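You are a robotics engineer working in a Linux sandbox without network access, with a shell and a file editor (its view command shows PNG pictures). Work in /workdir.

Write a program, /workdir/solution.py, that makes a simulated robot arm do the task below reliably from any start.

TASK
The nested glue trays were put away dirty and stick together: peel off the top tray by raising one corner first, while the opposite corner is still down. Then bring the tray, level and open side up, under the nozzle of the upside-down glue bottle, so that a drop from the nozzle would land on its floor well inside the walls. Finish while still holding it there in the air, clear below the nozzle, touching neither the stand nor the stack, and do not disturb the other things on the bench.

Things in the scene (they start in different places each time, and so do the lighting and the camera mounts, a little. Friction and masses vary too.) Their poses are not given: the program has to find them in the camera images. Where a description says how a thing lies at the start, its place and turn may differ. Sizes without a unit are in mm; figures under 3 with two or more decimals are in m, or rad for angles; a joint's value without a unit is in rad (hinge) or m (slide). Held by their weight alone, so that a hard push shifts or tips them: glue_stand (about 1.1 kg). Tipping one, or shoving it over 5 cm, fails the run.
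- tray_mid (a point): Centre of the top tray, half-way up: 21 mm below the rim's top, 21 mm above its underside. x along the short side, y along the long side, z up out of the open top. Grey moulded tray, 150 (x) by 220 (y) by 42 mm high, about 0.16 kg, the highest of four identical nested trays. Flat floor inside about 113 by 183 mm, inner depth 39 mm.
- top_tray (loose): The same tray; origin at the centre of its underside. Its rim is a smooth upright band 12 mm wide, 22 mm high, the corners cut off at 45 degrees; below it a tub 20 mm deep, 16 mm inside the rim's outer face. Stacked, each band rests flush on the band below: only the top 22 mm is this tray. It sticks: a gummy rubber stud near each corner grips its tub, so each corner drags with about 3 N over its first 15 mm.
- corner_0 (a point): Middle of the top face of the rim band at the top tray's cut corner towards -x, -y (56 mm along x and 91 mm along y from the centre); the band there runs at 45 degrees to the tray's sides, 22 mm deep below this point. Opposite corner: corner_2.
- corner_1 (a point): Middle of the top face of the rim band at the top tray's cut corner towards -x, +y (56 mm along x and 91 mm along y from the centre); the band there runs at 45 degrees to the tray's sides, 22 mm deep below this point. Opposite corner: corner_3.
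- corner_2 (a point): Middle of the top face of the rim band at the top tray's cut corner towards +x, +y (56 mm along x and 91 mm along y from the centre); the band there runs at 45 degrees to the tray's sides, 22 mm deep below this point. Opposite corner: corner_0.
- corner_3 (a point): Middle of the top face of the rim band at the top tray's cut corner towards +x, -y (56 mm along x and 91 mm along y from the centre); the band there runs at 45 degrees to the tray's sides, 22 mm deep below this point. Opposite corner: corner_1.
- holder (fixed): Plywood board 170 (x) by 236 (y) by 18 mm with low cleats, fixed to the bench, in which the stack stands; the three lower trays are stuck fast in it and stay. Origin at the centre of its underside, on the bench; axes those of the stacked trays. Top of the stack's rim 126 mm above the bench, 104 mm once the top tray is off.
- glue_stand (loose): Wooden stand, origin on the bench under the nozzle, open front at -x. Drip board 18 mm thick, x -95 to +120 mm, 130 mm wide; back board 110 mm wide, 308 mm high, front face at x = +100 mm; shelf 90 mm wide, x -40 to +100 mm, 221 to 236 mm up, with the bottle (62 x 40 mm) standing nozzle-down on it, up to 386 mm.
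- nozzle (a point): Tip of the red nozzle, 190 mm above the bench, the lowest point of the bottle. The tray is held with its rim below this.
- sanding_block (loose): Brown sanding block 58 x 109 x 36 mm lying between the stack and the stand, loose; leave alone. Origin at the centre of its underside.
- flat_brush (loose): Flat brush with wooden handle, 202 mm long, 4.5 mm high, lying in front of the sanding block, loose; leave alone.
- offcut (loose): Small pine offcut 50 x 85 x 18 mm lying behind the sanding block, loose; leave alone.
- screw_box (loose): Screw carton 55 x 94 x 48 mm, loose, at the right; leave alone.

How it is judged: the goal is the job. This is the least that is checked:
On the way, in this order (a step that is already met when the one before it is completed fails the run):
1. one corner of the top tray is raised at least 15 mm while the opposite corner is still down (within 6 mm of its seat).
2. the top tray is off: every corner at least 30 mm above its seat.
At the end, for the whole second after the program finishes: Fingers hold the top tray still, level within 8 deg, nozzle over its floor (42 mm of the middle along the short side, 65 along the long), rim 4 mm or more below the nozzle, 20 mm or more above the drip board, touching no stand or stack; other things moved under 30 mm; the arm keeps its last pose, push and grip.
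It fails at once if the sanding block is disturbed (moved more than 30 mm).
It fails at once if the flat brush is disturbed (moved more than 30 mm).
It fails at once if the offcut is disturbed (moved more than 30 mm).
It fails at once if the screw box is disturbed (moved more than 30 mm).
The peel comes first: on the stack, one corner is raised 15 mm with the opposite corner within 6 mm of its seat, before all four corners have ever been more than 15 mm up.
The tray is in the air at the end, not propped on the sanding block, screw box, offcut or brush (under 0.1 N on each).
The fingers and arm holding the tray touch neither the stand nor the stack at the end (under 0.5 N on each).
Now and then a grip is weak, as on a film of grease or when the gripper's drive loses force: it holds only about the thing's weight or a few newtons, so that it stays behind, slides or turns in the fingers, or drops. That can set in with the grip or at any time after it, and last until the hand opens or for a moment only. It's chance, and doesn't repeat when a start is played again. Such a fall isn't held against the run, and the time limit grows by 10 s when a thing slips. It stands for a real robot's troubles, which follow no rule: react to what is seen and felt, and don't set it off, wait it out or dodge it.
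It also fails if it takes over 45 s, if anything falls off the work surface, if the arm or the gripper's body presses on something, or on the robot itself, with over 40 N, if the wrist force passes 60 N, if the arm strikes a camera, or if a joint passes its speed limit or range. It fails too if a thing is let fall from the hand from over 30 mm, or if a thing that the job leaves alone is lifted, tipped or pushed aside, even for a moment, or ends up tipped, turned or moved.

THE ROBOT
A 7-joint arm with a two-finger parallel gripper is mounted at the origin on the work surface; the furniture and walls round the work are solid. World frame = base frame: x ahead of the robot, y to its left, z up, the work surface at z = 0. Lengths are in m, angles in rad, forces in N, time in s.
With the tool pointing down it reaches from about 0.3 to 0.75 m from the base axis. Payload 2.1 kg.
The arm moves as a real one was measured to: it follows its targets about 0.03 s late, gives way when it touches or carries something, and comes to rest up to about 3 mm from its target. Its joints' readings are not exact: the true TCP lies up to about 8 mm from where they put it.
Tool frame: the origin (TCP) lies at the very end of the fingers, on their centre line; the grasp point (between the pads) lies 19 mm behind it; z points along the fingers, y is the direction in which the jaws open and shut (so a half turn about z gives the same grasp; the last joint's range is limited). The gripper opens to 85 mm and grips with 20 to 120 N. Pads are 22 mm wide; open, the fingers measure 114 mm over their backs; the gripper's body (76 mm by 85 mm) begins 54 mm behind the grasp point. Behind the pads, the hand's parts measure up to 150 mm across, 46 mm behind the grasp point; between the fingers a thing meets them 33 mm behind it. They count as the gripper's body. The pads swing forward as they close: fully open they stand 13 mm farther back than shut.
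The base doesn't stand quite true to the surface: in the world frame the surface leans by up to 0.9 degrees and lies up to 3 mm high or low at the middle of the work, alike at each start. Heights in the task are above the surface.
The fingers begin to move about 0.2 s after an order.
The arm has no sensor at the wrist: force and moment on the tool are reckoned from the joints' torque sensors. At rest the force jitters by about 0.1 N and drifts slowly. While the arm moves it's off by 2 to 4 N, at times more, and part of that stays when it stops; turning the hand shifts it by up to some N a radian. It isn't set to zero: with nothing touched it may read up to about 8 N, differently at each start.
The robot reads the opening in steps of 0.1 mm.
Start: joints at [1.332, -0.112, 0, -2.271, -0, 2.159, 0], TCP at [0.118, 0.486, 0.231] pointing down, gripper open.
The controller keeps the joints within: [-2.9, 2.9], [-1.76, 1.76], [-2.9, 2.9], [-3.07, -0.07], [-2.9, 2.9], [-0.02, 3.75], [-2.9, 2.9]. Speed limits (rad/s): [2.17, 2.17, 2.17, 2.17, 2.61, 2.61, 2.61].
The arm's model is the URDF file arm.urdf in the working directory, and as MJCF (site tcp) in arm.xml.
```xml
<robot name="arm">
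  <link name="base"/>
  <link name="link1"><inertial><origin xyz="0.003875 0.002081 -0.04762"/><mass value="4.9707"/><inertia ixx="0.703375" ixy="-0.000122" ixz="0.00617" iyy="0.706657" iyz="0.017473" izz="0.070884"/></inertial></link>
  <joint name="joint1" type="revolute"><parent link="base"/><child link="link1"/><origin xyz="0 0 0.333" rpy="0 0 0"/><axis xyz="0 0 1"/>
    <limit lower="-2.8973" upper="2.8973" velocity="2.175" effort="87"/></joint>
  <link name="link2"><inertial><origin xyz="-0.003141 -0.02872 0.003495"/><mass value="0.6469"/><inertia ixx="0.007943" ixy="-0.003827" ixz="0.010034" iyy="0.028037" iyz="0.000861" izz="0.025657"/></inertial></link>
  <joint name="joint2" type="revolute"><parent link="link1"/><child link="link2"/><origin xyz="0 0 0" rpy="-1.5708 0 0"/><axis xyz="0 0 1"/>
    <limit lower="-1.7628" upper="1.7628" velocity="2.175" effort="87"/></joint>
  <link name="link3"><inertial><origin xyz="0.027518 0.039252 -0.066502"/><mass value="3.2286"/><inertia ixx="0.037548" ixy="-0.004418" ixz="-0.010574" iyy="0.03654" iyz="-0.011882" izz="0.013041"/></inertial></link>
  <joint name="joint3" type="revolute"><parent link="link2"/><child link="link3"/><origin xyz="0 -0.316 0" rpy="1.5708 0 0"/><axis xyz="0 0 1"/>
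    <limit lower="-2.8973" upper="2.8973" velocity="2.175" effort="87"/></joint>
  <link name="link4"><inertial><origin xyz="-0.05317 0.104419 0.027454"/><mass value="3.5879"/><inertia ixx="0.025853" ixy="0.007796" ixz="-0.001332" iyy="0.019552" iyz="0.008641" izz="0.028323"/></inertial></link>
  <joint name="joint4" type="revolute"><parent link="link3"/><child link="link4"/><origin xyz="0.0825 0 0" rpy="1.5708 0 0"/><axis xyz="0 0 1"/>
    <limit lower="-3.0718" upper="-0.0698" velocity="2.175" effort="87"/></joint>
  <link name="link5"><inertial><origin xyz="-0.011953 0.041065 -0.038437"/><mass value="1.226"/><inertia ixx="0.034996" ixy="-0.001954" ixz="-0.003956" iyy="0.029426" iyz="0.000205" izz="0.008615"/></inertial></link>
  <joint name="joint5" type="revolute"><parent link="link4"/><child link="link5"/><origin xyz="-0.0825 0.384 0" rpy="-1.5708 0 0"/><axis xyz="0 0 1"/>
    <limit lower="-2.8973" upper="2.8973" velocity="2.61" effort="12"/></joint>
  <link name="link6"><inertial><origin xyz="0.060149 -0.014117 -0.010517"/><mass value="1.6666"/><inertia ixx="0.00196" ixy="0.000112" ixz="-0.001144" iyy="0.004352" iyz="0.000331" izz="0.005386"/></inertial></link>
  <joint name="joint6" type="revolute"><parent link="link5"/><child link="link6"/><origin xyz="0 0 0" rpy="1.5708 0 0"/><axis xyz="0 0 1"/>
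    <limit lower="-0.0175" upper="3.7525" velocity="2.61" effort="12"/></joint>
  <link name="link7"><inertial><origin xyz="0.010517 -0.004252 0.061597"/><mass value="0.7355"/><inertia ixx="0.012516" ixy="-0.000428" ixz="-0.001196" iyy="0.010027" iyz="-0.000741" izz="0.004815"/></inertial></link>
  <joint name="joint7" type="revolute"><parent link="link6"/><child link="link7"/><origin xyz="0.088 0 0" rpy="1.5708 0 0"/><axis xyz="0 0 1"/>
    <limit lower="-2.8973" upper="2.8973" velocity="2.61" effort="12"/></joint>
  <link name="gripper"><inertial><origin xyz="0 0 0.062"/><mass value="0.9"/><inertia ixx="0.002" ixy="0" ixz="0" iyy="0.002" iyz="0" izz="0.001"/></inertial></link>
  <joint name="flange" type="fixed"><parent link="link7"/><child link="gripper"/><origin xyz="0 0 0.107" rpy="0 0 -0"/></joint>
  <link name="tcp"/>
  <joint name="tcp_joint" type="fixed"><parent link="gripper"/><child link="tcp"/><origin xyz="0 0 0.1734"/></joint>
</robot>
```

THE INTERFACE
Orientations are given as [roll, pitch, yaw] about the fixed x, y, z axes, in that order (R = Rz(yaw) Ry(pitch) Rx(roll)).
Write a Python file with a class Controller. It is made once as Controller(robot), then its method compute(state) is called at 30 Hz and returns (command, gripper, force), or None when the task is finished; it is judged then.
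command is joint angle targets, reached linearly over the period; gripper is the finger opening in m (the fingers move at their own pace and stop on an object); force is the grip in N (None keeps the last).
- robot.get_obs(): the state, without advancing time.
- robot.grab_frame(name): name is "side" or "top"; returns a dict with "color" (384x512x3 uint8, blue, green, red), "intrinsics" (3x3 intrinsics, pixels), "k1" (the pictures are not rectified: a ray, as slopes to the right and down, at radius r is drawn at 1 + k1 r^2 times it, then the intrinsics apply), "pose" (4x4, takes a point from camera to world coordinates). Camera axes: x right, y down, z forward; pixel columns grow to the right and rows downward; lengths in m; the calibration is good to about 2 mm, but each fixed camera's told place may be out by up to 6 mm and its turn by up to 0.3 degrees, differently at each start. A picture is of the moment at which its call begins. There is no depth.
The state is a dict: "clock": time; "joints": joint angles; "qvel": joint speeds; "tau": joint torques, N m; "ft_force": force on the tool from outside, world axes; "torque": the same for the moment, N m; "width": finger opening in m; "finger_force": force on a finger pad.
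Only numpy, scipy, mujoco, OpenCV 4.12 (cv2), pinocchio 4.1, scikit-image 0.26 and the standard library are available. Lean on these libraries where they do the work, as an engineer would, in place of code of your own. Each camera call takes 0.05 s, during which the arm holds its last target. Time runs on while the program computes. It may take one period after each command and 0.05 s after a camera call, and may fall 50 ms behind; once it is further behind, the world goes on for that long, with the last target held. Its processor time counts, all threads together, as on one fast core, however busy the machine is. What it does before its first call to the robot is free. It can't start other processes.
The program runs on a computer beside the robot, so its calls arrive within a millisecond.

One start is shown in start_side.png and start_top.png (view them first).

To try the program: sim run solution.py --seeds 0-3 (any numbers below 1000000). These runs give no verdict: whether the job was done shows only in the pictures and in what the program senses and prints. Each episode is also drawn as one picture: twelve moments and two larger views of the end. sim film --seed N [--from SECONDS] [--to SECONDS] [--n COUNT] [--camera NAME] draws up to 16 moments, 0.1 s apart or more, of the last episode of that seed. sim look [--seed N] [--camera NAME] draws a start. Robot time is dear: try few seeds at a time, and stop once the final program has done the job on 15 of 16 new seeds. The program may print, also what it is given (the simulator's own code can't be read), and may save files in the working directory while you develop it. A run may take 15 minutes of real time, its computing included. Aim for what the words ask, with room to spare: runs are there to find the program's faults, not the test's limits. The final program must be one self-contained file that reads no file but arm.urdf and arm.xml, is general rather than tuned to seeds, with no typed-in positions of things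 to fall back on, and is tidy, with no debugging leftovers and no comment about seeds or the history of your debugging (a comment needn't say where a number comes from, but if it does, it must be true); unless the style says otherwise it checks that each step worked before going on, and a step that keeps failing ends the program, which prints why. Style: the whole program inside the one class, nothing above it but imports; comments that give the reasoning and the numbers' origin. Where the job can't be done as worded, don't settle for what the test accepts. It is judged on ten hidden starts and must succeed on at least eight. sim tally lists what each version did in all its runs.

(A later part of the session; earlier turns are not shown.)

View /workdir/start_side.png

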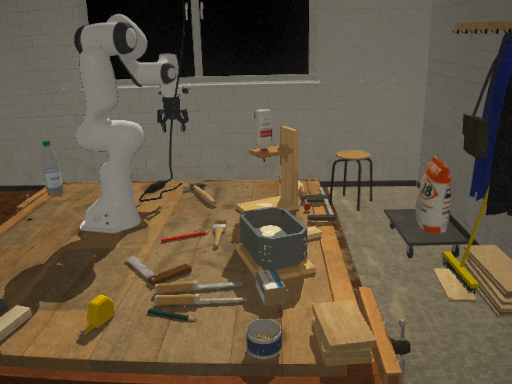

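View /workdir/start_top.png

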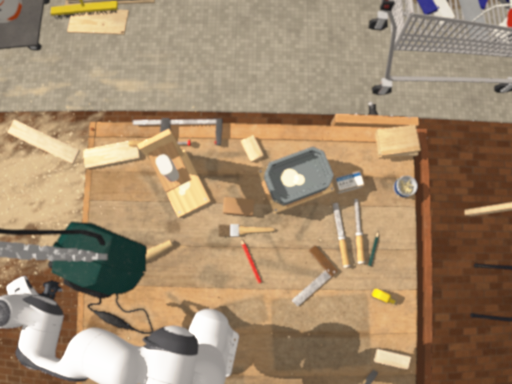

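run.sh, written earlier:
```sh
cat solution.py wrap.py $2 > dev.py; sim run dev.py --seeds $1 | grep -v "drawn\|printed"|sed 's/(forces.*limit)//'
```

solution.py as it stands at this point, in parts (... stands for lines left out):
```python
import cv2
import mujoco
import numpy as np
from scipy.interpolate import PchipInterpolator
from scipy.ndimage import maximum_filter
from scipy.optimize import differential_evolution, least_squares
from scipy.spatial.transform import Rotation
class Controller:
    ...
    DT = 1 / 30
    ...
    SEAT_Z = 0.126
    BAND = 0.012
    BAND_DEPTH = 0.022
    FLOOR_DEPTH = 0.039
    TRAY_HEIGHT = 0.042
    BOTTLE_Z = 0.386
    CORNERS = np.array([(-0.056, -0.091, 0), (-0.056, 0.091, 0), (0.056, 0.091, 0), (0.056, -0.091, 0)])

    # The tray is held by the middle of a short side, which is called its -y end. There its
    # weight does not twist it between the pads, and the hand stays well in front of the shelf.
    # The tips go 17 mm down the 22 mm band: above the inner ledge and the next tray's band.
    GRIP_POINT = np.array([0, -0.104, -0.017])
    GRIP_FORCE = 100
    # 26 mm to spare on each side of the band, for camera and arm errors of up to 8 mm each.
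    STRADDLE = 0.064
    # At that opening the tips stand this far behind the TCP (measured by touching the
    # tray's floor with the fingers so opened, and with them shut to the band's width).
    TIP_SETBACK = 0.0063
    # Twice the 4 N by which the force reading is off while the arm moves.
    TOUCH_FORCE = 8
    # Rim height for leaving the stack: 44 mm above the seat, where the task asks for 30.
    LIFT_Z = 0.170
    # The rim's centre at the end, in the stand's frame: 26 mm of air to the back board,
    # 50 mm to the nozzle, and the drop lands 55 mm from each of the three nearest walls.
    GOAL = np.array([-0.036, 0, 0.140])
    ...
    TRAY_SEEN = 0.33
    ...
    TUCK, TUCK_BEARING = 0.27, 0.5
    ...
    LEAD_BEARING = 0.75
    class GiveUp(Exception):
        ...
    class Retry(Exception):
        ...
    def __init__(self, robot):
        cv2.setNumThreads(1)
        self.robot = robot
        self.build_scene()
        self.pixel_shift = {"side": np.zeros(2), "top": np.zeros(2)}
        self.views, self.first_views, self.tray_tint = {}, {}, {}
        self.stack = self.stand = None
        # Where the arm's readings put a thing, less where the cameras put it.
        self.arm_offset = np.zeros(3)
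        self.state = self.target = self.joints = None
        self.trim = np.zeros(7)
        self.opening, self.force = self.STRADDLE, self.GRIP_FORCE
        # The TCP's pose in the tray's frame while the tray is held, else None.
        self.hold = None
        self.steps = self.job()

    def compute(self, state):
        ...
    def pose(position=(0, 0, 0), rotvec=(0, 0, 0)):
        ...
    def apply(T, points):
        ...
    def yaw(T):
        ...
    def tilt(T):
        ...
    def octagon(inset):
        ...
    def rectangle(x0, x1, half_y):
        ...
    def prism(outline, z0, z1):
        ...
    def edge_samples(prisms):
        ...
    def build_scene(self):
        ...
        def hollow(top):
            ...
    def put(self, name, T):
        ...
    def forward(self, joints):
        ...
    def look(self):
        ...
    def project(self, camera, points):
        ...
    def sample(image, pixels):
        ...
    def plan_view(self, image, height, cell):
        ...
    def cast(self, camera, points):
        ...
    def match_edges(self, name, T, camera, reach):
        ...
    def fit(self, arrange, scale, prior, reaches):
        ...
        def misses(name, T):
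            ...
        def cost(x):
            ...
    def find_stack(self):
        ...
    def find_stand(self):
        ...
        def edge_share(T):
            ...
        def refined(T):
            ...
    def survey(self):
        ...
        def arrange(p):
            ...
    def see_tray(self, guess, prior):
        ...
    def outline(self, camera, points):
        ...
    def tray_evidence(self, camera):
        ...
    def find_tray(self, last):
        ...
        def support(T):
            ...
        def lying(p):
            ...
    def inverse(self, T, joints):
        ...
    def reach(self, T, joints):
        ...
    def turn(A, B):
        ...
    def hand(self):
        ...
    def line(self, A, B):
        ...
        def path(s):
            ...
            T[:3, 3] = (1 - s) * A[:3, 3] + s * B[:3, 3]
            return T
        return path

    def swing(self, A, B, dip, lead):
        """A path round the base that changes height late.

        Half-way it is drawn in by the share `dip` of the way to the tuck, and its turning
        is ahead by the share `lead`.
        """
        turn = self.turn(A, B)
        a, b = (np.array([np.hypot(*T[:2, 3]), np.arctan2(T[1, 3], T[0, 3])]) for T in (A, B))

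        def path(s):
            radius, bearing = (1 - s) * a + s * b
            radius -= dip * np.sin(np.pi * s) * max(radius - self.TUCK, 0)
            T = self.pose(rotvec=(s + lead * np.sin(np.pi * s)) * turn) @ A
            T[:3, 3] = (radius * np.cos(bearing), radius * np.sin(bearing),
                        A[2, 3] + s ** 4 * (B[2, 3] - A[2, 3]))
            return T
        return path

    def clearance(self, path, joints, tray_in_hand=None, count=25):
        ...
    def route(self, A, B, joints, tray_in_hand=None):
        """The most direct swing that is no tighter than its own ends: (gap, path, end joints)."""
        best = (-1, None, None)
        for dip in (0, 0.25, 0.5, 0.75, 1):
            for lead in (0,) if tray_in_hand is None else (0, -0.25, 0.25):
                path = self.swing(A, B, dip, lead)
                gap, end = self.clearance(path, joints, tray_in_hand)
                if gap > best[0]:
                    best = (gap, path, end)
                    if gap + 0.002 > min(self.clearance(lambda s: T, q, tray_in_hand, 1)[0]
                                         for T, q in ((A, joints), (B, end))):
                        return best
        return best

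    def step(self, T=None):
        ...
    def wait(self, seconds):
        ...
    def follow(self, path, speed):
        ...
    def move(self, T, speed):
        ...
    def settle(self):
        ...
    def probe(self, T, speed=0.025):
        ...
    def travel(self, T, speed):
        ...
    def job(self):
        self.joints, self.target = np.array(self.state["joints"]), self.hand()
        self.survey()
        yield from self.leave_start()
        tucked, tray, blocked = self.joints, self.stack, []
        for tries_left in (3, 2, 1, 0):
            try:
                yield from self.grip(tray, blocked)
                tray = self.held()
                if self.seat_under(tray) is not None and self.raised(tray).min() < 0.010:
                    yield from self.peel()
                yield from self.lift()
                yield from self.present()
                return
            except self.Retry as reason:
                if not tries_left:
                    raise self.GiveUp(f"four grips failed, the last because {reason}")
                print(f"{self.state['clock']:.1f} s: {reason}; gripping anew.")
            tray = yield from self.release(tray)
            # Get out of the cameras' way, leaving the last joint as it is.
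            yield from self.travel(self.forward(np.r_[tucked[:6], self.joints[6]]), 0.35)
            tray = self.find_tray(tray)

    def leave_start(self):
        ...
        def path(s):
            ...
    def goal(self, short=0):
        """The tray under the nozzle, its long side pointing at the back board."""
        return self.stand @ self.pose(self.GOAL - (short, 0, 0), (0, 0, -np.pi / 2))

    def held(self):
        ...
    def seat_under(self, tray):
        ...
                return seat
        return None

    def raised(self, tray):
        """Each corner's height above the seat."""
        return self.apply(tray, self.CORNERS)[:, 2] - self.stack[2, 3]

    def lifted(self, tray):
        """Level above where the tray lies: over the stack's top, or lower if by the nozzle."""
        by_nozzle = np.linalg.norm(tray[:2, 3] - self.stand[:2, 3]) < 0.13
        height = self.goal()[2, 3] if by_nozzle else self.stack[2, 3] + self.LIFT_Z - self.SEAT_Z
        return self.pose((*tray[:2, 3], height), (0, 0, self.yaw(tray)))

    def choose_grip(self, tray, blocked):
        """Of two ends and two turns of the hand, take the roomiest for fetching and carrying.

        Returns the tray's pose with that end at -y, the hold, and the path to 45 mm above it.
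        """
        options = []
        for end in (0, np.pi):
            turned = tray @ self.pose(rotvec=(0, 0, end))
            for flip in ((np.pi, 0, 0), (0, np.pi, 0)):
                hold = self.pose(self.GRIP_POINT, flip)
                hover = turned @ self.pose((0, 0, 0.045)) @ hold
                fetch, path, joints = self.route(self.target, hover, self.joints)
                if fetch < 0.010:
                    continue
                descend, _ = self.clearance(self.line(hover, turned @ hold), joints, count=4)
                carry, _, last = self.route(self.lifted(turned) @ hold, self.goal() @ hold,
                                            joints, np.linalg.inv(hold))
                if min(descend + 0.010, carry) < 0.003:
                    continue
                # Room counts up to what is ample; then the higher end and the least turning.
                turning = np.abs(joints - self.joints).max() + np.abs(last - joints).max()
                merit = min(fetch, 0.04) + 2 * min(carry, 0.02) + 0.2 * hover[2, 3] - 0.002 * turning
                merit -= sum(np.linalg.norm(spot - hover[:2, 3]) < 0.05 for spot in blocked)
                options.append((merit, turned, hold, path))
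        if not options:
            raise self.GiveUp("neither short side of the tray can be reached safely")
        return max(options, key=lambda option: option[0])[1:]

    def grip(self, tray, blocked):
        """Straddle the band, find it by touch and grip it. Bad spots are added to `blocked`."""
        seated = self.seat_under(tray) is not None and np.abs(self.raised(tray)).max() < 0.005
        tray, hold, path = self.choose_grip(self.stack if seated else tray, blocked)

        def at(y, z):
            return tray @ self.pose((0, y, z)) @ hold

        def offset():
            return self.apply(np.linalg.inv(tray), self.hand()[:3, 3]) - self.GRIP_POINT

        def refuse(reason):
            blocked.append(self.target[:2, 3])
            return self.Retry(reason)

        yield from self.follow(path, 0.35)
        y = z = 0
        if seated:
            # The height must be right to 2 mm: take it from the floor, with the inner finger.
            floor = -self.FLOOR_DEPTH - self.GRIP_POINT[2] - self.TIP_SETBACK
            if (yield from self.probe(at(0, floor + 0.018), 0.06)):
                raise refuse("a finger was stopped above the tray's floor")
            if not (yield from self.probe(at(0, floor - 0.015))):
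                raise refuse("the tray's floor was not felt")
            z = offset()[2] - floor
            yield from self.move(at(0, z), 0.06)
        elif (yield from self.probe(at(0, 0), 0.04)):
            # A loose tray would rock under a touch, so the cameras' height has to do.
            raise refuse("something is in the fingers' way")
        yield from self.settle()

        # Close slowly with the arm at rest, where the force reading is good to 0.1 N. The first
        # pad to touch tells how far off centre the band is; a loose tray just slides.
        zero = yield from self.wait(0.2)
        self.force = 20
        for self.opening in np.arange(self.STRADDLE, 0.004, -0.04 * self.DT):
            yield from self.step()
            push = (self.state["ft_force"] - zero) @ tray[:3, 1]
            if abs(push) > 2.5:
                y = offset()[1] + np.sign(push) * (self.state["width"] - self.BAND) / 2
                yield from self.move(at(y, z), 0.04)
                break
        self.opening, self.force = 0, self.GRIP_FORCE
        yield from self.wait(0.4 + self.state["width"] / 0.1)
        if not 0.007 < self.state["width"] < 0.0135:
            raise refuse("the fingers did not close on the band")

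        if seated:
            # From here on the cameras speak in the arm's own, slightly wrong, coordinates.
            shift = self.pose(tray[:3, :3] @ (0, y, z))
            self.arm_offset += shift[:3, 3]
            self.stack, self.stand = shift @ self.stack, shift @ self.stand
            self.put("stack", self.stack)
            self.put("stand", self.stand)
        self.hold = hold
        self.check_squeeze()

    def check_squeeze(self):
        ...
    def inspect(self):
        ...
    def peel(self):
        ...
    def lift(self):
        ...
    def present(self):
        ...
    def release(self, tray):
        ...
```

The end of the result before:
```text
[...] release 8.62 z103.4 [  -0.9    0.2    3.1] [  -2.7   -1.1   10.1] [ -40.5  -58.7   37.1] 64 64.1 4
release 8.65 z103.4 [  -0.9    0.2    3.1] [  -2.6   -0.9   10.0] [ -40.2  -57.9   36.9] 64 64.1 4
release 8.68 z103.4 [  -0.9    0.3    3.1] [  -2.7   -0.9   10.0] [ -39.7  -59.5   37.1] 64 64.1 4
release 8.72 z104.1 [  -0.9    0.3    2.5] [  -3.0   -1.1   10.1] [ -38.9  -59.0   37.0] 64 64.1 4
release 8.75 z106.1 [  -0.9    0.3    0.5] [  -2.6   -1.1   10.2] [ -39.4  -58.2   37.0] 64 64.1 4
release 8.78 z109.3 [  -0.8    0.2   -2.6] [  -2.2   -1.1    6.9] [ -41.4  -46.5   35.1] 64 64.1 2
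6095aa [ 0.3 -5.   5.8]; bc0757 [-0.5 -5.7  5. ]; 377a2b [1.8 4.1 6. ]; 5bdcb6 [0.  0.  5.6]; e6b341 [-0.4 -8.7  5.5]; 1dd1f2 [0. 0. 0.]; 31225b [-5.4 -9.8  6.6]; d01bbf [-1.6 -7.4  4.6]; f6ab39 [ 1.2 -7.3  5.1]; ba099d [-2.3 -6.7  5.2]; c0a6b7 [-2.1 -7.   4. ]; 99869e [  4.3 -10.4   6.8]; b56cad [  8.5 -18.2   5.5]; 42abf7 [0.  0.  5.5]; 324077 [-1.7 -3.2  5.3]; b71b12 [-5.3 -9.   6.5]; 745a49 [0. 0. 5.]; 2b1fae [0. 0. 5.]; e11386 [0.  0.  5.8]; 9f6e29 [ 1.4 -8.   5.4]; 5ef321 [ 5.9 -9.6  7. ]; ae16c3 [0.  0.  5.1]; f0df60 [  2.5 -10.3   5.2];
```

```bash
cd /workdir; python3 - <<'E'
s=open('solution.py').read()
def R(a,b):
    global s
    assert s.count(a)==1,a; s=s.replace(a,b)
R('''    # 26 mm to spare on each side of the band, for camera and arm errors of up to 8 mm each.
    STRADDLE = 0.064''','''    # 26 mm to spare on each side of band and ledge (18.5 mm together): the arm may be out
    # by 8 mm, and the top camera by 6 mm and 0.3 degrees, which is 8 mm more at the bench.
    STRADDLE = 0.072''')
R('''            if (yield from self.probe(at(0, floor + 0.018), 0.06)):
                raise refuse("a finger was stopped above the tray's floor")
            if not (yield from self.probe(at(0, floor - 0.015))):
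                raise refuse("the tray's floor was not felt")
            z = offset()[2] - floor
            yield from self.move(at(0, z), 0.06)
''','''            # The middle of band and ledge is 3 mm in. If a finger lands on them, step aside.
            for y in (0.003, 0.018, -0.012):
                yield from self.move(at(y, 0.040), 0.08)
                if not (yield from self.probe(at(y, floor + 0.015), 0.06)):
                    break
                yield from self.move(at(y, 0.040), 0.08)
            else:
                raise refuse("a finger was stopped above the tray's floor")
            if not (yield from self.probe(at(y, floor - 0.015))):
                raise refuse("the tray's floor was not felt")
            z = offset()[2] - floor
            yield from self.move(at(y, z), 0.06)
''')
R('''        seated = self.seat_under(tray) is not None and np.abs(self.raised(tray)).max() < 0.005
''','''        seated = self.is_seated(tray)
''')
R('''    def lifted(''','''    def is_seated(self, tray):
        return self.seat_under(tray) is not None and np.abs(self.raised(tray)).max() < 0.005

    def lifted(''')
R('''            try:
                yield from self.grip(tray, blocked)
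                tray = self.held()
''','''            may_have_moved = not self.is_seated(tray)
            try:
                yield from self.grip(tray, blocked)
                tray, may_have_moved = self.held(), True
''')
R('''            # Get out of the cameras' way, leaving the last joint as it is.
            yield from self.travel(self.forward(np.r_[tucked[:6], self.joints[6]]), 0.35)
            tray = self.find_tray(tray)
''','''            if may_have_moved or blocked:
                # Get out of the cameras' way, leaving the last joint as it is.
                yield from self.travel(self.forward(np.r_[tucked[:6], self.joints[6]]), 0.35)
                tray = self.find_tray(tray)
''')
open('solution.py','w').write(s)
E
sed -i "s/(('floor64',.064,0,-.008),.*)):/(('floor72',.072,0,-.008),('floor12',.012,.035,0),('floor72mid',.072,.1,-.008)):/" cal.py; sh run.sh 0 cal.py
```

```text
seed 0: ran (16.77 s, 0.47 s of it while the program computed)
  peaks : {'wrist_N': 7.3, 'joint_speed': 0.57}
    floor72 0.08362493778652036
    floor12 0.09222824785708586
    floor72mid 0.08355932307836197
    ID 1dd1f2 minff 999
1 run
```

```bash
cd /workdir; sed -i 's/TIP_SETBACK = 0.0063/TIP_SETBACK = 0.0086/' solution.py; sim run solution.py --seeds 103,200-207 | grep -v "printed\|drawn"|sed 's/(forces.*limit)//'
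```

```text
seed 103: ran (21.02 s, 0.98 s of it while the program computed)
  peaks : {'wrist_N': 8.93, 'joint_speed': 0.57}
    Holding the tray under the nozzle: 2 mm from the aim, 0.3 degrees from level.
seed 200: ran (19.25 s, 0.72 s of it while the program computed)
  peaks : {'wrist_N': 7.47, 'joint_speed': 0.57}
    Holding the tray under the nozzle: 0 mm from the aim, 0.1 degrees from level.
seed 201: ran (19.65 s, 0.78 s of it while the program computed)
  peaks : {'wrist_N': 10.18, 'joint_speed': 0.57}
    Holding the tray under the nozzle: 1 mm from the aim, 0.2 degrees from level.
seed 202: ran (28.35 s, 0.98 s of it while the program computed)
  peaks : {'wrist_N': 10.07, 'joint_speed': 0.57}
    11.3 s: the grip is weak; gripping anew.
    Holding the tray under the nozzle: 0 mm from the aim, 0.2 degrees from level.
seed 203: ran (18.53 s, 0.73 s of it while the program computed)
  peaks : {'wrist_N': 10.48, 'joint_speed': 0.57}
    Holding the tray under the nozzle: 0 mm from the aim, 0.1 degrees from level.
seed 204: ran (19.03 s, 0.7 s of it while the program computed)
  peaks : {'wrist_N': 9.45, 'joint_speed': 0.57}
    Holding the tray under the nozzle: 1 mm from the aim, 0.0 degrees from level.
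seed 205: ran (19.79 s, 0.76 s of it while the program computed)
  peaks : {'wrist_N': 9.98, 'joint_speed': 0.57}
    Holding the tray under the nozzle: 1 mm from the aim, 0.1 degrees from level.
seed 206: ran (19.35 s, 0.82 s of it while the program computed)
  peaks : {'wrist_N': 6.47, 'joint_speed': 0.57}
    Holding the tray under the nozzle: 1 mm from the aim, 0.2 degrees from level.
seed 207: ran (18.9 s, 0.6 s of it while the program computed)
  peaks : {'wrist_N': 8.79, 'joint_speed': 0.57}
    Holding the tray under the nozzle: 2 mm from the aim, 0.1 degrees from level.
9 run
```

```bash
cd /workdir; sim run solution.py --seeds 208-215 | grep -v "printed\|drawn"|sed 's/(forces.*limit)//'
python3 - <<'E'
import cv2,glob,numpy as np
I=[]
for s in range(200,216):
    a=cv2.imread(sorted(glob.glob(f'pics/film_*_{s}.png'))[-1]); I.append(np.hstack([a[780:1020,160:440],a[760:1000,790:1010]]))
cv2.imwrite('z.png',np.vstack([np.hstack(I[i:i+4]) for i in range(0,16,4)]))
E
sim film --seed 200 --from 10.6 --to 14 --n 8 --camera side
```

View /workdir/z.png

```text
seed 208: ran (5.09 s, 0.72 s of it while the program computed)
  peaks : {'wrist_N': 4.07, 'joint_speed': 0.57}
    Giving up: neither short side of the tray can be reached safely.
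seed 209: ran (23.28 s, 0.88 s of it while the program computed)
  peaks : {'wrist_N': 7.34, 'joint_speed': 0.57}
    Holding the tray under the nozzle: 0 mm from the aim, 0.4 degrees from level.
seed 210: ran (46.28 s, 2.81 s of it while the program computed)
  peaks : {'wrist_N': 11.04, 'joint_speed': 0.57}
    15.1 s: the grip is weak; gripping anew.
    27.1 s: the grip is weak; gripping anew.
    Holding the tray under the nozzle: 2 mm from the aim, 0.2 degrees from level.
seed 211: ran (20.28 s, 0.85 s of it while the program computed)
  peaks : {'wrist_N': 8.24, 'joint_speed': 0.57}
    Holding the tray under the nozzle: 1 mm from the aim, 0.1 degrees from level.
seed 212: ran (18.67 s, 0.78 s of it while the program computed)
  peaks : {'wrist_N': 10.2, 'joint_speed': 0.57}
    Holding the tray under the nozzle: 1 mm from the aim, 0.1 degrees from level.
seed 213: ran (20.82 s, 0.92 s of it while the program computed)
  peaks : {'wrist_N': 5.9, 'joint_speed': 0.57}
    Holding the tray under the nozzle: 1 mm from the aim, 0.3 degrees from level.
seed 214: ran (20.32 s, 0.75 s of it while the program computed)
  peaks : {'wrist_N': 8.39, 'joint_speed': 0.57}
    Holding the tray under the nozzle: 2 mm from the aim, 0.0 degrees from level.
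seed 215: ran (18.79 s, 0.76 s of it while the program computed)
  peaks : {'wrist_N': 6.25, 'joint_speed': 0.57}
    Holding the tray under the nozzle: 1 mm from the aim, 0.1 degrees from level.
8 run
picture: /workdir/pics/part_0_200.png
```

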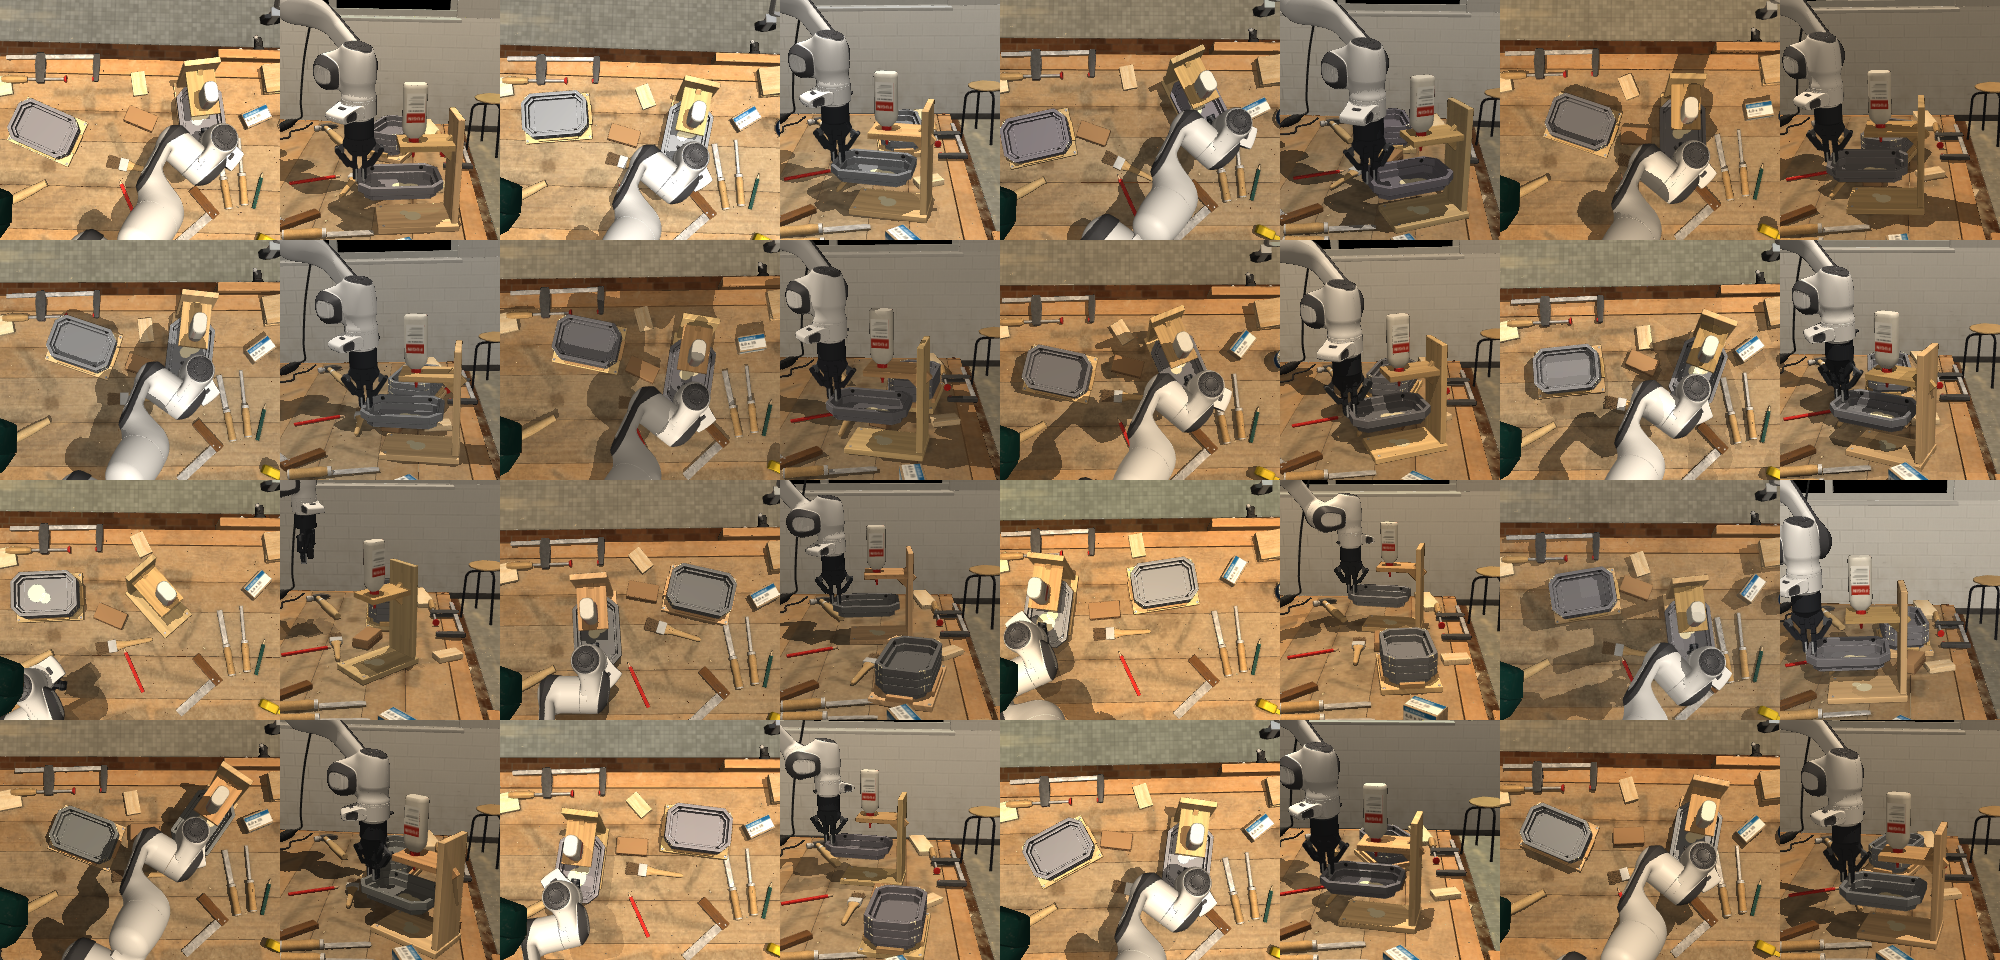

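```bash
cd /workdir; cp solution.py v1.py; cat > mc.py <<'E'
import numpy as np,time,sys,importlib
from multiprocessing import Pool
C=importlib.import_module(sys.argv[1]).Controller
def one(i):
    r=np.random.default_rng(i);U=r.uniform
    while 1:
        a,b=U(-.03,.2),U(-.36,-.22)
        if r.random()<.5:a,b=b,a
        A=(U(.45,.61),a,U(-.55,.55));B=(U(.45,.62),b,U(-.75,.75))
        if np.hypot(A[0]-B[0],a-b)>.28:break
    c=C(None);q=np.array([1.332,-.112,0,-2.271,0,2.159,0]);c.state=dict(joints=q,ft_force=np.zeros(3),width=.01);c.joints=q;c.target=c.hand()
    c.stack=c.pose((*A[:2],.126),(0,0,A[2]));c.stand=c.pose((*B[:2],0),(0,0,B[2]));c.put('stack',c.stack);c.put('stand',c.stand)
    list(c.leave_start());t=time.process_time()
    try:
        T,hold,path=c.choose_grip(c.stack,[]);t=time.process_time()-t
        f=c.clearance(path,c.joints,count=80)[0];n=len(list(c.follow(path,.35)));list(c.move(c.lifted(T)@hold,.1));c.hold=hold
        g,p,_=c.route(c.target,c.goal(.012)@hold,c.joints,np.linalg.inv(hold))
        if p: g=c.clearance(p,c.joints,np.linalg.inv(hold),80)[0];n+=len(list(c.follow(p,.15)))
        return (*A,*B,f,g,t,n/30)
    except C.GiveUp: return (*A,*B,-1,-1,0,0)
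np.set_printoptions(precision=3,suppress=True,linewidth=150)
R=np.array(Pool(4).map(one,range(400)))
print([(k,np.mean(R[:,6]<k),np.mean(R[:,7]<k)) for k in(.003,.01,.015,.02,.03)],R[:,8].max(),np.percentile(R[:,9],[50,95,100]))
print(R[np.argsort(R[:,7])[:22]])
E
OMP_NUM_THREADS=1 python3 mc.py v1
```

```text
[(0.003, np.float64(0.06), np.float64(0.06)), (0.01, np.float64(0.06), np.float64(0.0675)), (0.015, np.float64(0.065), np.float64(0.1025)), (0.02, np.float64(0.065), np.float64(0.14)), (0.03, np.float64(0.0675), np.float64(0.29))] 0.512093333000001 [5.133 6.7   9.   ]
[[ 0.552  0.082  0.476  0.457 -0.325  0.503 -1.    -1.     0.     0.   ]
 [ 0.51  -0.244 -0.345  0.477  0.105 -0.741 -1.    -1.     0.     0.   ]
 [ 0.538 -0.289  0.087  0.452  0.119 -0.485 -1.    -1.     0.     0.   ]
 [ 0.473  0.117  0.301  0.466 -0.329  0.523 -1.    -1.     0.     0.   ]
 [ 0.499  0.043 -0.173  0.492 -0.354  0.582 -1.    -1.     0.     0.   ]
 [ 0.588 -0.328  0.076  0.56   0.195 -0.678 -1.    -1.     0.     0.   ]
 [ 0.467  0.191 -0.051  0.546 -0.253  0.702 -1.    -1.     0.     0.   ]
 [ 0.53   0.128 -0.274  0.463 -0.283  0.58  -1.    -1.     0.     0.   ]
 [ 0.512 -0.285 -0.195  0.481  0.021 -0.713 -1.    -1.     0.     0.   ]
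 [ 0.582 -0.34  -0.395  0.455  0.082 -0.464 -1.    -1.     0.     0.   ]
 [ 0.589  0.179  0.354  0.511 -0.339  0.48  -1.    -1.     0.     0.   ]
 [ 0.576 -0.348  0.357  0.464  0.08  -0.68  -1.    -1.     0.     0.   ]
 [ 0.501  0.168  0.431  0.468 -0.306  0.522 -1.    -1.     0.     0.   ]
 [ 0.517 -0.358  0.022  0.461  0.122 -0.391 -1.    -1.     0.     0.   ]
 [ 0.6    0.142  0.493  0.509 -0.242  0.739 -1.    -1.     0.     0.   ]
 [ 0.555 -0.298 -0.278  0.455 -0.009 -0.106 -1.    -1.     0.     0.   ]
 [ 0.504 -0.307  0.445  0.477  0.154 -0.582 -1.    -1.     0.     0.   ]
 [ 0.534 -0.295 -0.1    0.462  0.034 -0.602 -1.    -1.     0.     0.   ]
 [ 0.608  0.096 -0.304  0.481 -0.321  0.613 -1.    -1.     0.     0.   ]
 [ 0.516  0.182 -0.426  0.542 -0.243  0.704 -1.    -1.     0.     0.   ]
 [ 0.513 -0.28  -0.508  0.469  0.112 -0.705 -1.    -1.     0.     0.   ]
 [ 0.548 -0.245 -0.436  0.452  0.161 -0.287 -1.    -1.     0.     0.   ]]
```

```bash
cd /workdir; python3 - <<'E'
s=open('v1.py').read()
def R(a,b):
    global s
    assert s.count(a)==1,a; s=s.replace(a,b)
R("radius -= dip * np.sin(np.pi * s) * max","radius -= np.tanh(dip * np.sin(np.pi * s)) * max")
R("(0, 0.25, 0.5, 0.75, 1)","(0, 0.3, 0.7, 1.3, 2.5)")
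R('''        Half-way it is drawn in by the share `dip` of the way to the tuck, and its turning
        is ahead by the share `lead`.''','''        Half-way it is drawn in by the share tanh(dip) of the way to the tuck, and its
        turning is ahead by the share `lead`.''')
open('v2.py','w').write(s)
R('''        """The tray under the nozzle, its long side pointing at the back board."""
        return self.stand @ self.pose(self.GOAL - (short, 0, 0), (0, 0, -np.pi / 2))
''','''        """The tray under the nozzle, pointing at the back board but for the chosen slant."""
        tray = self.pose(rotvec=(0, 0, self.slant)) @ self.pose(self.GOAL, (0, 0, -np.pi / 2))
        # A slanted tray's corner reaches up to 13 mm farther: draw it back by as much.
        farther = self.apply(tray, self.tray_corners)[:, 0].max() - (self.GOAL[0] + 0.110)
        return self.stand @ self.pose((-short - farther, 0, 0)) @ tray
''')
R('''        self.hold = None
        self.steps''','''        self.hold = None
        # The angle to the stand's axis at which the tray is brought in.
        self.slant = 0
        self.steps''')
a=s.index("        options = []\n"); b=s.index("    def grip(")
s=s[:a]+'''        grips = []
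        for end in (0, np.pi):
            turned = tray @ self.pose(rotvec=(0, 0, end))
            for flip in ((np.pi, 0, 0), (0, np.pi, 0)):
                hold = self.pose(self.GRIP_POINT, flip)
                hover = turned @ self.pose((0, 0, 0.045)) @ hold
                fetch, path, joints = self.route(self.target, hover, self.joints)
                # The hand's shape is rough and the stack's is solid: allow them a small overlap.
                if fetch > 0.010 and self.clearance(self.line(hover, turned @ hold), joints)[0] > -0.007:
                    # Room counts up to what is ample; the higher end is better, a blocked one worst.
                    merit = min(fetch, 0.04) + 0.2 * hover[2, 3]
                    merit -= sum(np.linalg.norm(spot - hover[:2, 3]) < 0.05 for spot in blocked)
                    grips.append((merit, turned, hold, path, joints))

        # Straight in is best. If that is tight, slant the tray so that the hand stays on its side.
        side = -np.sign(self.apply(np.linalg.inv(self.stand), tray[:3, 3])[1])
        options = []
        for self.slant in (0, 0.5 * side, 1.0 * side, -0.5 * side):
            for merit, turned, hold, path, joints in grips:
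                carry, _, last = self.route(self.lifted(turned) @ hold, self.goal() @ hold,
                                            joints, np.linalg.inv(hold))
                if carry > 0.003:
                    turning = np.abs(joints - self.joints).max() + np.abs(last - joints).max()
                    options.append((merit + 2 * min(carry, 0.022) - 0.002 * turning, carry,
                                    self.slant, turned, hold, path))
            options.sort(key=lambda option: -option[0])
            if options and options[0][1] > 0.022:
                break
        if not options:
            raise self.GiveUp("neither short side of the tray can be reached and carried safely")
        _, _, self.slant, turned, hold, path = options[0]
        return turned, hold, path

'''+s[b:]
R("take the roomiest for fetching and carrying.\n\n        Returns","take the roomiest for fetching and carrying.\n\n        Also sets the slant at which the tray is to be brought under the nozzle.\n        Returns")
open('v3.py','w').write(s)
E
sed -i 's/t,n\/30)/t,n\/30,getattr(c,"slant",0))/; s/-1,-1,0,0)/-1,-1,0,0,0)/; s/\[:22\]/[:8]/' mc.py; echo 'print(np.unique(abs(R[:,10]),return_counts=True))' >> mc.py; for v in v2 v3; do OMP_NUM_THREADS=1 python3 mc.py $v | sed s/np.float64//g; done
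```

```text
[(0.003, (0.0), (0.0025)), (0.01, (0.0), (0.0075)), (0.015, (0.0025), (0.0225)), (0.02, (0.0025), (0.0425)), (0.03, (0.0075), (0.12))] 0.5030440570000003 [5.433 7.167 9.067]
[[ 0.499  0.043 -0.173  0.492 -0.354  0.582  0.05  -0.021  0.294  4.433  0.   ]
 [ 0.512 -0.285 -0.195  0.481  0.021 -0.713  0.05   0.005  0.362  8.767  0.   ]
 [ 0.576 -0.348  0.357  0.464  0.08  -0.68   0.05   0.009  0.483  7.233  0.   ]
 [ 0.582 -0.34  -0.395  0.455  0.082 -0.464  0.05   0.011  0.39   6.967  0.   ]
 [ 0.513 -0.28  -0.508  0.469  0.112 -0.705  0.05   0.012  0.325  6.267  0.   ]
 [ 0.597 -0.023  0.134  0.559 -0.319  0.57   0.015  0.014  0.251  5.9    0.   ]
 [ 0.608  0.096 -0.304  0.481 -0.321  0.613  0.05   0.014  0.338  6.167  0.   ]
 [ 0.538 -0.289  0.087  0.452  0.119 -0.485  0.05   0.015  0.43   5.9    0.   ]]
(array([0.]), array([400]))
[(0.003, (0.0), (0.0)), (0.01, (0.0), (0.0)), (0.015, (0.0), (0.0025)), (0.02, (0.0), (0.0125)), (0.03, (0.0025), (0.095))] 1.5886245920000022 [ 5.4    7.302 10.2  ]
[[ 0.512 -0.285 -0.195  0.481  0.021 -0.713  0.05   0.014  0.99   6.967  1.   ]
 [ 0.6    0.142  0.493  0.509 -0.242  0.739  0.05   0.017  1.027  7.067  0.   ]
 [ 0.504 -0.307  0.445  0.477  0.154 -0.582  0.05   0.018  1.467  6.267  0.   ]
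 [ 0.576 -0.348  0.357  0.464  0.08  -0.68   0.05   0.018  1.589 10.2    1.   ]
 [ 0.517 -0.358  0.022  0.461  0.122 -0.391  0.05   0.019  1.496  6.033  1.   ]
 [ 0.51  -0.244 -0.345  0.477  0.105 -0.741  0.05   0.022  0.967  7.5    0.5  ]
 [ 0.513 -0.28  -0.508  0.469  0.112 -0.705  0.048  0.022  0.947  7.4    0.5  ]
 [ 0.555 -0.298 -0.278  0.455 -0.009 -0.106  0.048  0.022  0.338  7.333  0.5  ]]
(array([0. , 0.5, 1. ]), array([372,  21,   7]))
```

```bash
cd /workdir; sed 's/If that is tight, slant the tray so that the hand stays on its side\./If that is tight, slant in from the side the tray comes from./' v3.py > solution.py
sed 's/for self.slant in (0, 0.5 \* side, 1.0 \* side, -0.5 \* side)/for self.slant in (1.0 * side,)/' solution.py | cat - wrap.py > dev.py
(sim run dev.py --seeds 208,13; sim run solution.py --seeds 208,300-307) | grep -v "printed\|drawn"|sed 's/(forces.*limit)//'
```

```text
seed 208: ran (20.65 s, 0.78 s of it while the program computed)
  peaks : {'wrist_N': 7.72, 'joint_speed': 0.57}
    peel t12.9 f1.00 dp [-0.2  0.4 -0.1] dr [-0.   0.   0.3] up [30.6 11.6  0.2 19.2] w9.4
    lift t14.1 f0.87 dp [-0.4 -0.  -0.1] dr [ 0.1 -0.   0.2] up [42.6 41.8 42.4 43.2] w9.4
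    present t18.6 f0.78 dp [-3.8 -0.3 -1.3] dr [-1.   0.4  0. ] at [-41.6  33.8 137.9] w9.4
    present t19.2 f0.77 dp [-3.8 -0.2 -1.4] dr [-1.1  0.4  0. ] at [-31.8  29.7 140. ] w9.4
    Holding the tray under the nozzle: 1 mm from the aim, 0.1 degrees from level.
    ID 848027 minff 98
seed 13: ran (21.46 s, 0.72 s of it while the program computed)
  peaks : {'wrist_N': 7.94, 'joint_speed': 0.57}
    peel t14.1 f0.75 dp [-0.2 -0.2  0.6] dr [-0.3  0.1  0.2] up [32.3 13.   1.  20.3] w9.5
    lift t15.2 f0.80 dp [-0.2  0.3  1. ] dr [-0.4  0.3  0.3] up [45.3 44.  42.7 44.1] w9.5
    present t19.4 f0.82 dp [ 4.9 -3.3  0.1] dr [-1.  -0.   0.4] at [-42.7 -36.1 139.7] w9.5
    present t20.1 f0.88 dp [ 4.6 -3.  -0. ] dr [-1.  -0.1  0.4] at [-32.2 -29.3 139.1] w9.5
    Holding the tray under the nozzle: 1 mm from the aim, 0.1 degrees from level.
    ID c0a6b7 minff 98
2 run
seed 208: ran (22.92 s, 1.32 s of it while the program computed)
  peaks : {'wrist_N': 9.22, 'joint_speed': 0.57}
    Holding the tray under the nozzle: 1 mm from the aim, 0.1 degrees from level.
seed 300: ran (18.98 s, 0.62 s of it while the program computed)
  peaks : {'wrist_N': 7.32, 'joint_speed': 0.57}
    Holding the tray under the nozzle: 1 mm from the aim, 0.1 degrees from level.
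seed 301: ran (20.38 s, 0.92 s of it while the program computed)
  peaks : {'wrist_N': 10.39, 'joint_speed': 0.57}
    Holding the tray under the nozzle: 0 mm from the aim, 0.2 degrees from level.
seed 302: ran (20.94 s, 0.81 s of it while the program computed)
  peaks : {'wrist_N': 11.82, 'joint_speed': 0.57}
    Holding the tray under the nozzle: 1 mm from the aim, 0.1 degrees from level.
seed 303: ran (23.77 s, 0.77 s of it while the program computed)
  peaks : {'wrist_N': 9.27, 'joint_speed': 0.57}
    Holding the tray under the nozzle: 1 mm from the aim, 0.2 degrees from level.
seed 304: ran (18.65 s, 0.58 s of it while the program computed)
  peaks : {'wrist_N': 8.8, 'joint_speed': 0.57}
    Holding the tray under the nozzle: 1 mm from the aim, 0.2 degrees from level.
seed 305: ran (20.62 s, 0.82 s of it while the program computed)
  peaks : {'wrist_N': 9.76, 'joint_speed': 0.57}
    Holding the tray under the nozzle: 1 mm from the aim, 0.0 degrees from level.
seed 306: ran (21.14 s, 0.94 s of it while the program computed)
  peaks : {'wrist_N': 9.42, 'joint_speed': 0.57}
    Holding the tray under the nozzle: 1 mm from the aim, 0.2 degrees from level.
seed 307: ran (22.0 s, 1.0 s of it while the program computed)
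  peaks : {'wrist_N': 9.51, 'joint_speed': 0.57}
    Holding the tray under the nozzle: 1 mm from the aim, 0.1 degrees from level.
9 run
```

```bash
cd /workdir; sim run solution.py --seeds 308-315 | grep -v "printed\|drawn"|sed 's/(forces.*limit)//'
python3 - <<'E'
import cv2,glob,numpy as np
I=[]
for s in range(300,316):
    a=cv2.imread(sorted(glob.glob(f'pics/film_*_{s}.png'))[-1]); I.append(np.hstack([a[780:1020,160:440],a[760:1000,790:1010]]))
cv2.imwrite('z.png',np.vstack([np.hstack(I[i:i+4]) for i in range(0,16,4)]))
E
sim tally solution.py; grep -n -i "seed\|print(" solution.py; awk 'length>105' solution.py
```

View /workdir/z.png

```text
seed 308: ran (22.72 s, 0.82 s of it while the program computed)
  peaks : {'wrist_N': 8.54, 'joint_speed': 0.57}
    Holding the tray under the nozzle: 1 mm from the aim, 0.2 degrees from level.
seed 309: ran (19.51 s, 0.68 s of it while the program computed)
  peaks : {'wrist_N': 9.44, 'joint_speed': 0.57}
    Holding the tray under the nozzle: 1 mm from the aim, 0.1 degrees from level.
seed 310: ran (19.6 s, 0.77 s of it while the program computed)
  peaks : {'wrist_N': 8.31, 'joint_speed': 0.57}
    Holding the tray under the nozzle: 1 mm from the aim, 0.3 degrees from level.
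seed 311: ran (20.59 s, 0.76 s of it while the program computed)
  peaks : {'wrist_N': 9.48, 'joint_speed': 0.57}
    Holding the tray under the nozzle: 1 mm from the aim, 0.2 degrees from level.
seed 312: ran (20.72 s, 0.89 s of it while the program computed)
  peaks : {'wrist_N': 5.28, 'joint_speed': 0.57}
    Holding the tray under the nozzle: 1 mm from the aim, 0.2 degrees from level.
seed 313: ran (20.82 s, 0.72 s of it while the program computed)
  peaks : {'wrist_N': 8.44, 'joint_speed': 0.57}
    Holding the tray under the nozzle: 0 mm from the aim, 0.1 degrees from level.
seed 314: ran (20.17 s, 0.73 s of it while the program computed)
  peaks : {'wrist_N': 8.63, 'joint_speed': 0.57}
    Holding the tray under the nozzle: 1 mm from the aim, 0.2 degrees from level.
seed 315: ran (19.49 s, 0.72 s of it while the program computed)
  peaks : {'wrist_N': 6.46, 'joint_speed': 0.57}
    Holding the tray under the nozzle: 1 mm from the aim, 0.1 degrees from level.
8 run
versions 1-9: 41 runs
version 10, dev.py: 1 runs, on seeds 16; peak wrist force 10 N, highest fall 10 mm, largest shift of a thing to be left alone 0 mm
version 11, dev.py: 1 runs, on seeds 17; peak wrist force 8 N, highest fall 56 mm, largest shift of a thing to be left alone 0 mm
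version 12, dev.py: 1 runs, on seeds 18; peak wrist force 8 N, highest fall 80 mm, largest shift of a thing to be left alone 0 mm
version 13, dev.py: 1 runs, on seeds 19; peak wrist force 10 N, highest fall 1 mm, largest shift of a thing to be left alone 0 mm
version 14, dev.py: 1 runs, on seeds 20; peak wrist force 10 N, highest fall 0 mm, largest shift of a thing to be left alone 0 mm
version 15, dev.py: 1 runs, on seeds 21; peak wrist force 10 N, highest fall 0 mm, largest shift of a thing to be left alone 0 mm
version 16, solution.py: 8 runs, on seeds 100-107; peak wrist force 12 N, highest fall 0 mm, largest shift of a thing to be left alone 0 mm
version 17, dev.py: 1 runs, on seeds 103; peak wrist force 12 N, highest fall 0 mm, largest shift of a thing to be left alone 0 mm
version 18, dev.py: 1 runs, on seeds 0; peak wrist force 7 N, highest fall 0 mm, largest shift of a thing to be left alone 0 mm
version 19, solution.py: 17 runs, on seeds 103,200-215; peak wrist force 11 N, highest fall 0 mm, largest shift of a thing to be left alone 0 mm
version 20, dev.py: 2 runs, on seeds 13,208; peak wrist force 8 N, highest fall 0 mm, largest shift of a thing to be left alone 0 mm
version 21, solution.py as it stands: 17 runs, on seeds 208,300-315; peak wrist force 12 N, highest fall 0 mm, largest shift of a thing to be left alone 0 mm
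89:            print(f"Giving up: {reason}.")
683:                print(f"{self.state['clock']:.1f} s: {reason}; gripping anew.")
899:                print(f"Holding the tray under the nozzle: {1000 * miss:.0f} mm from the aim, "
```

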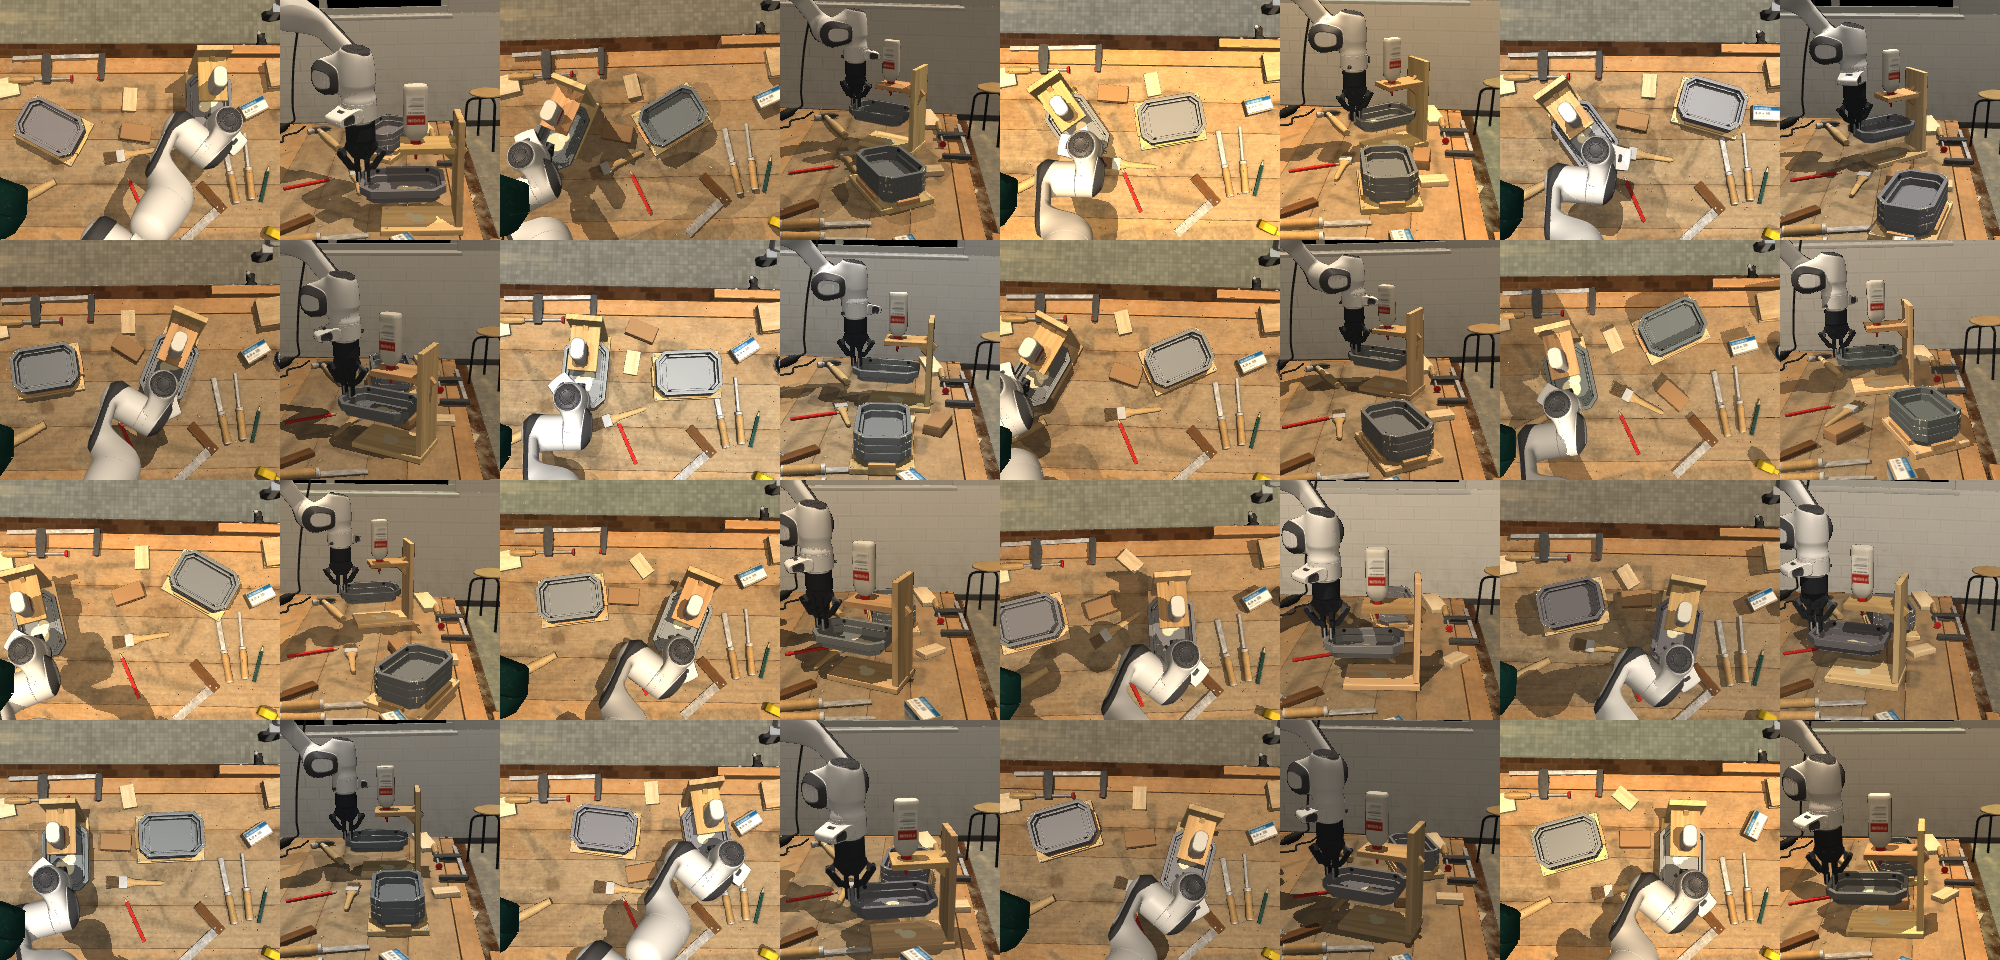

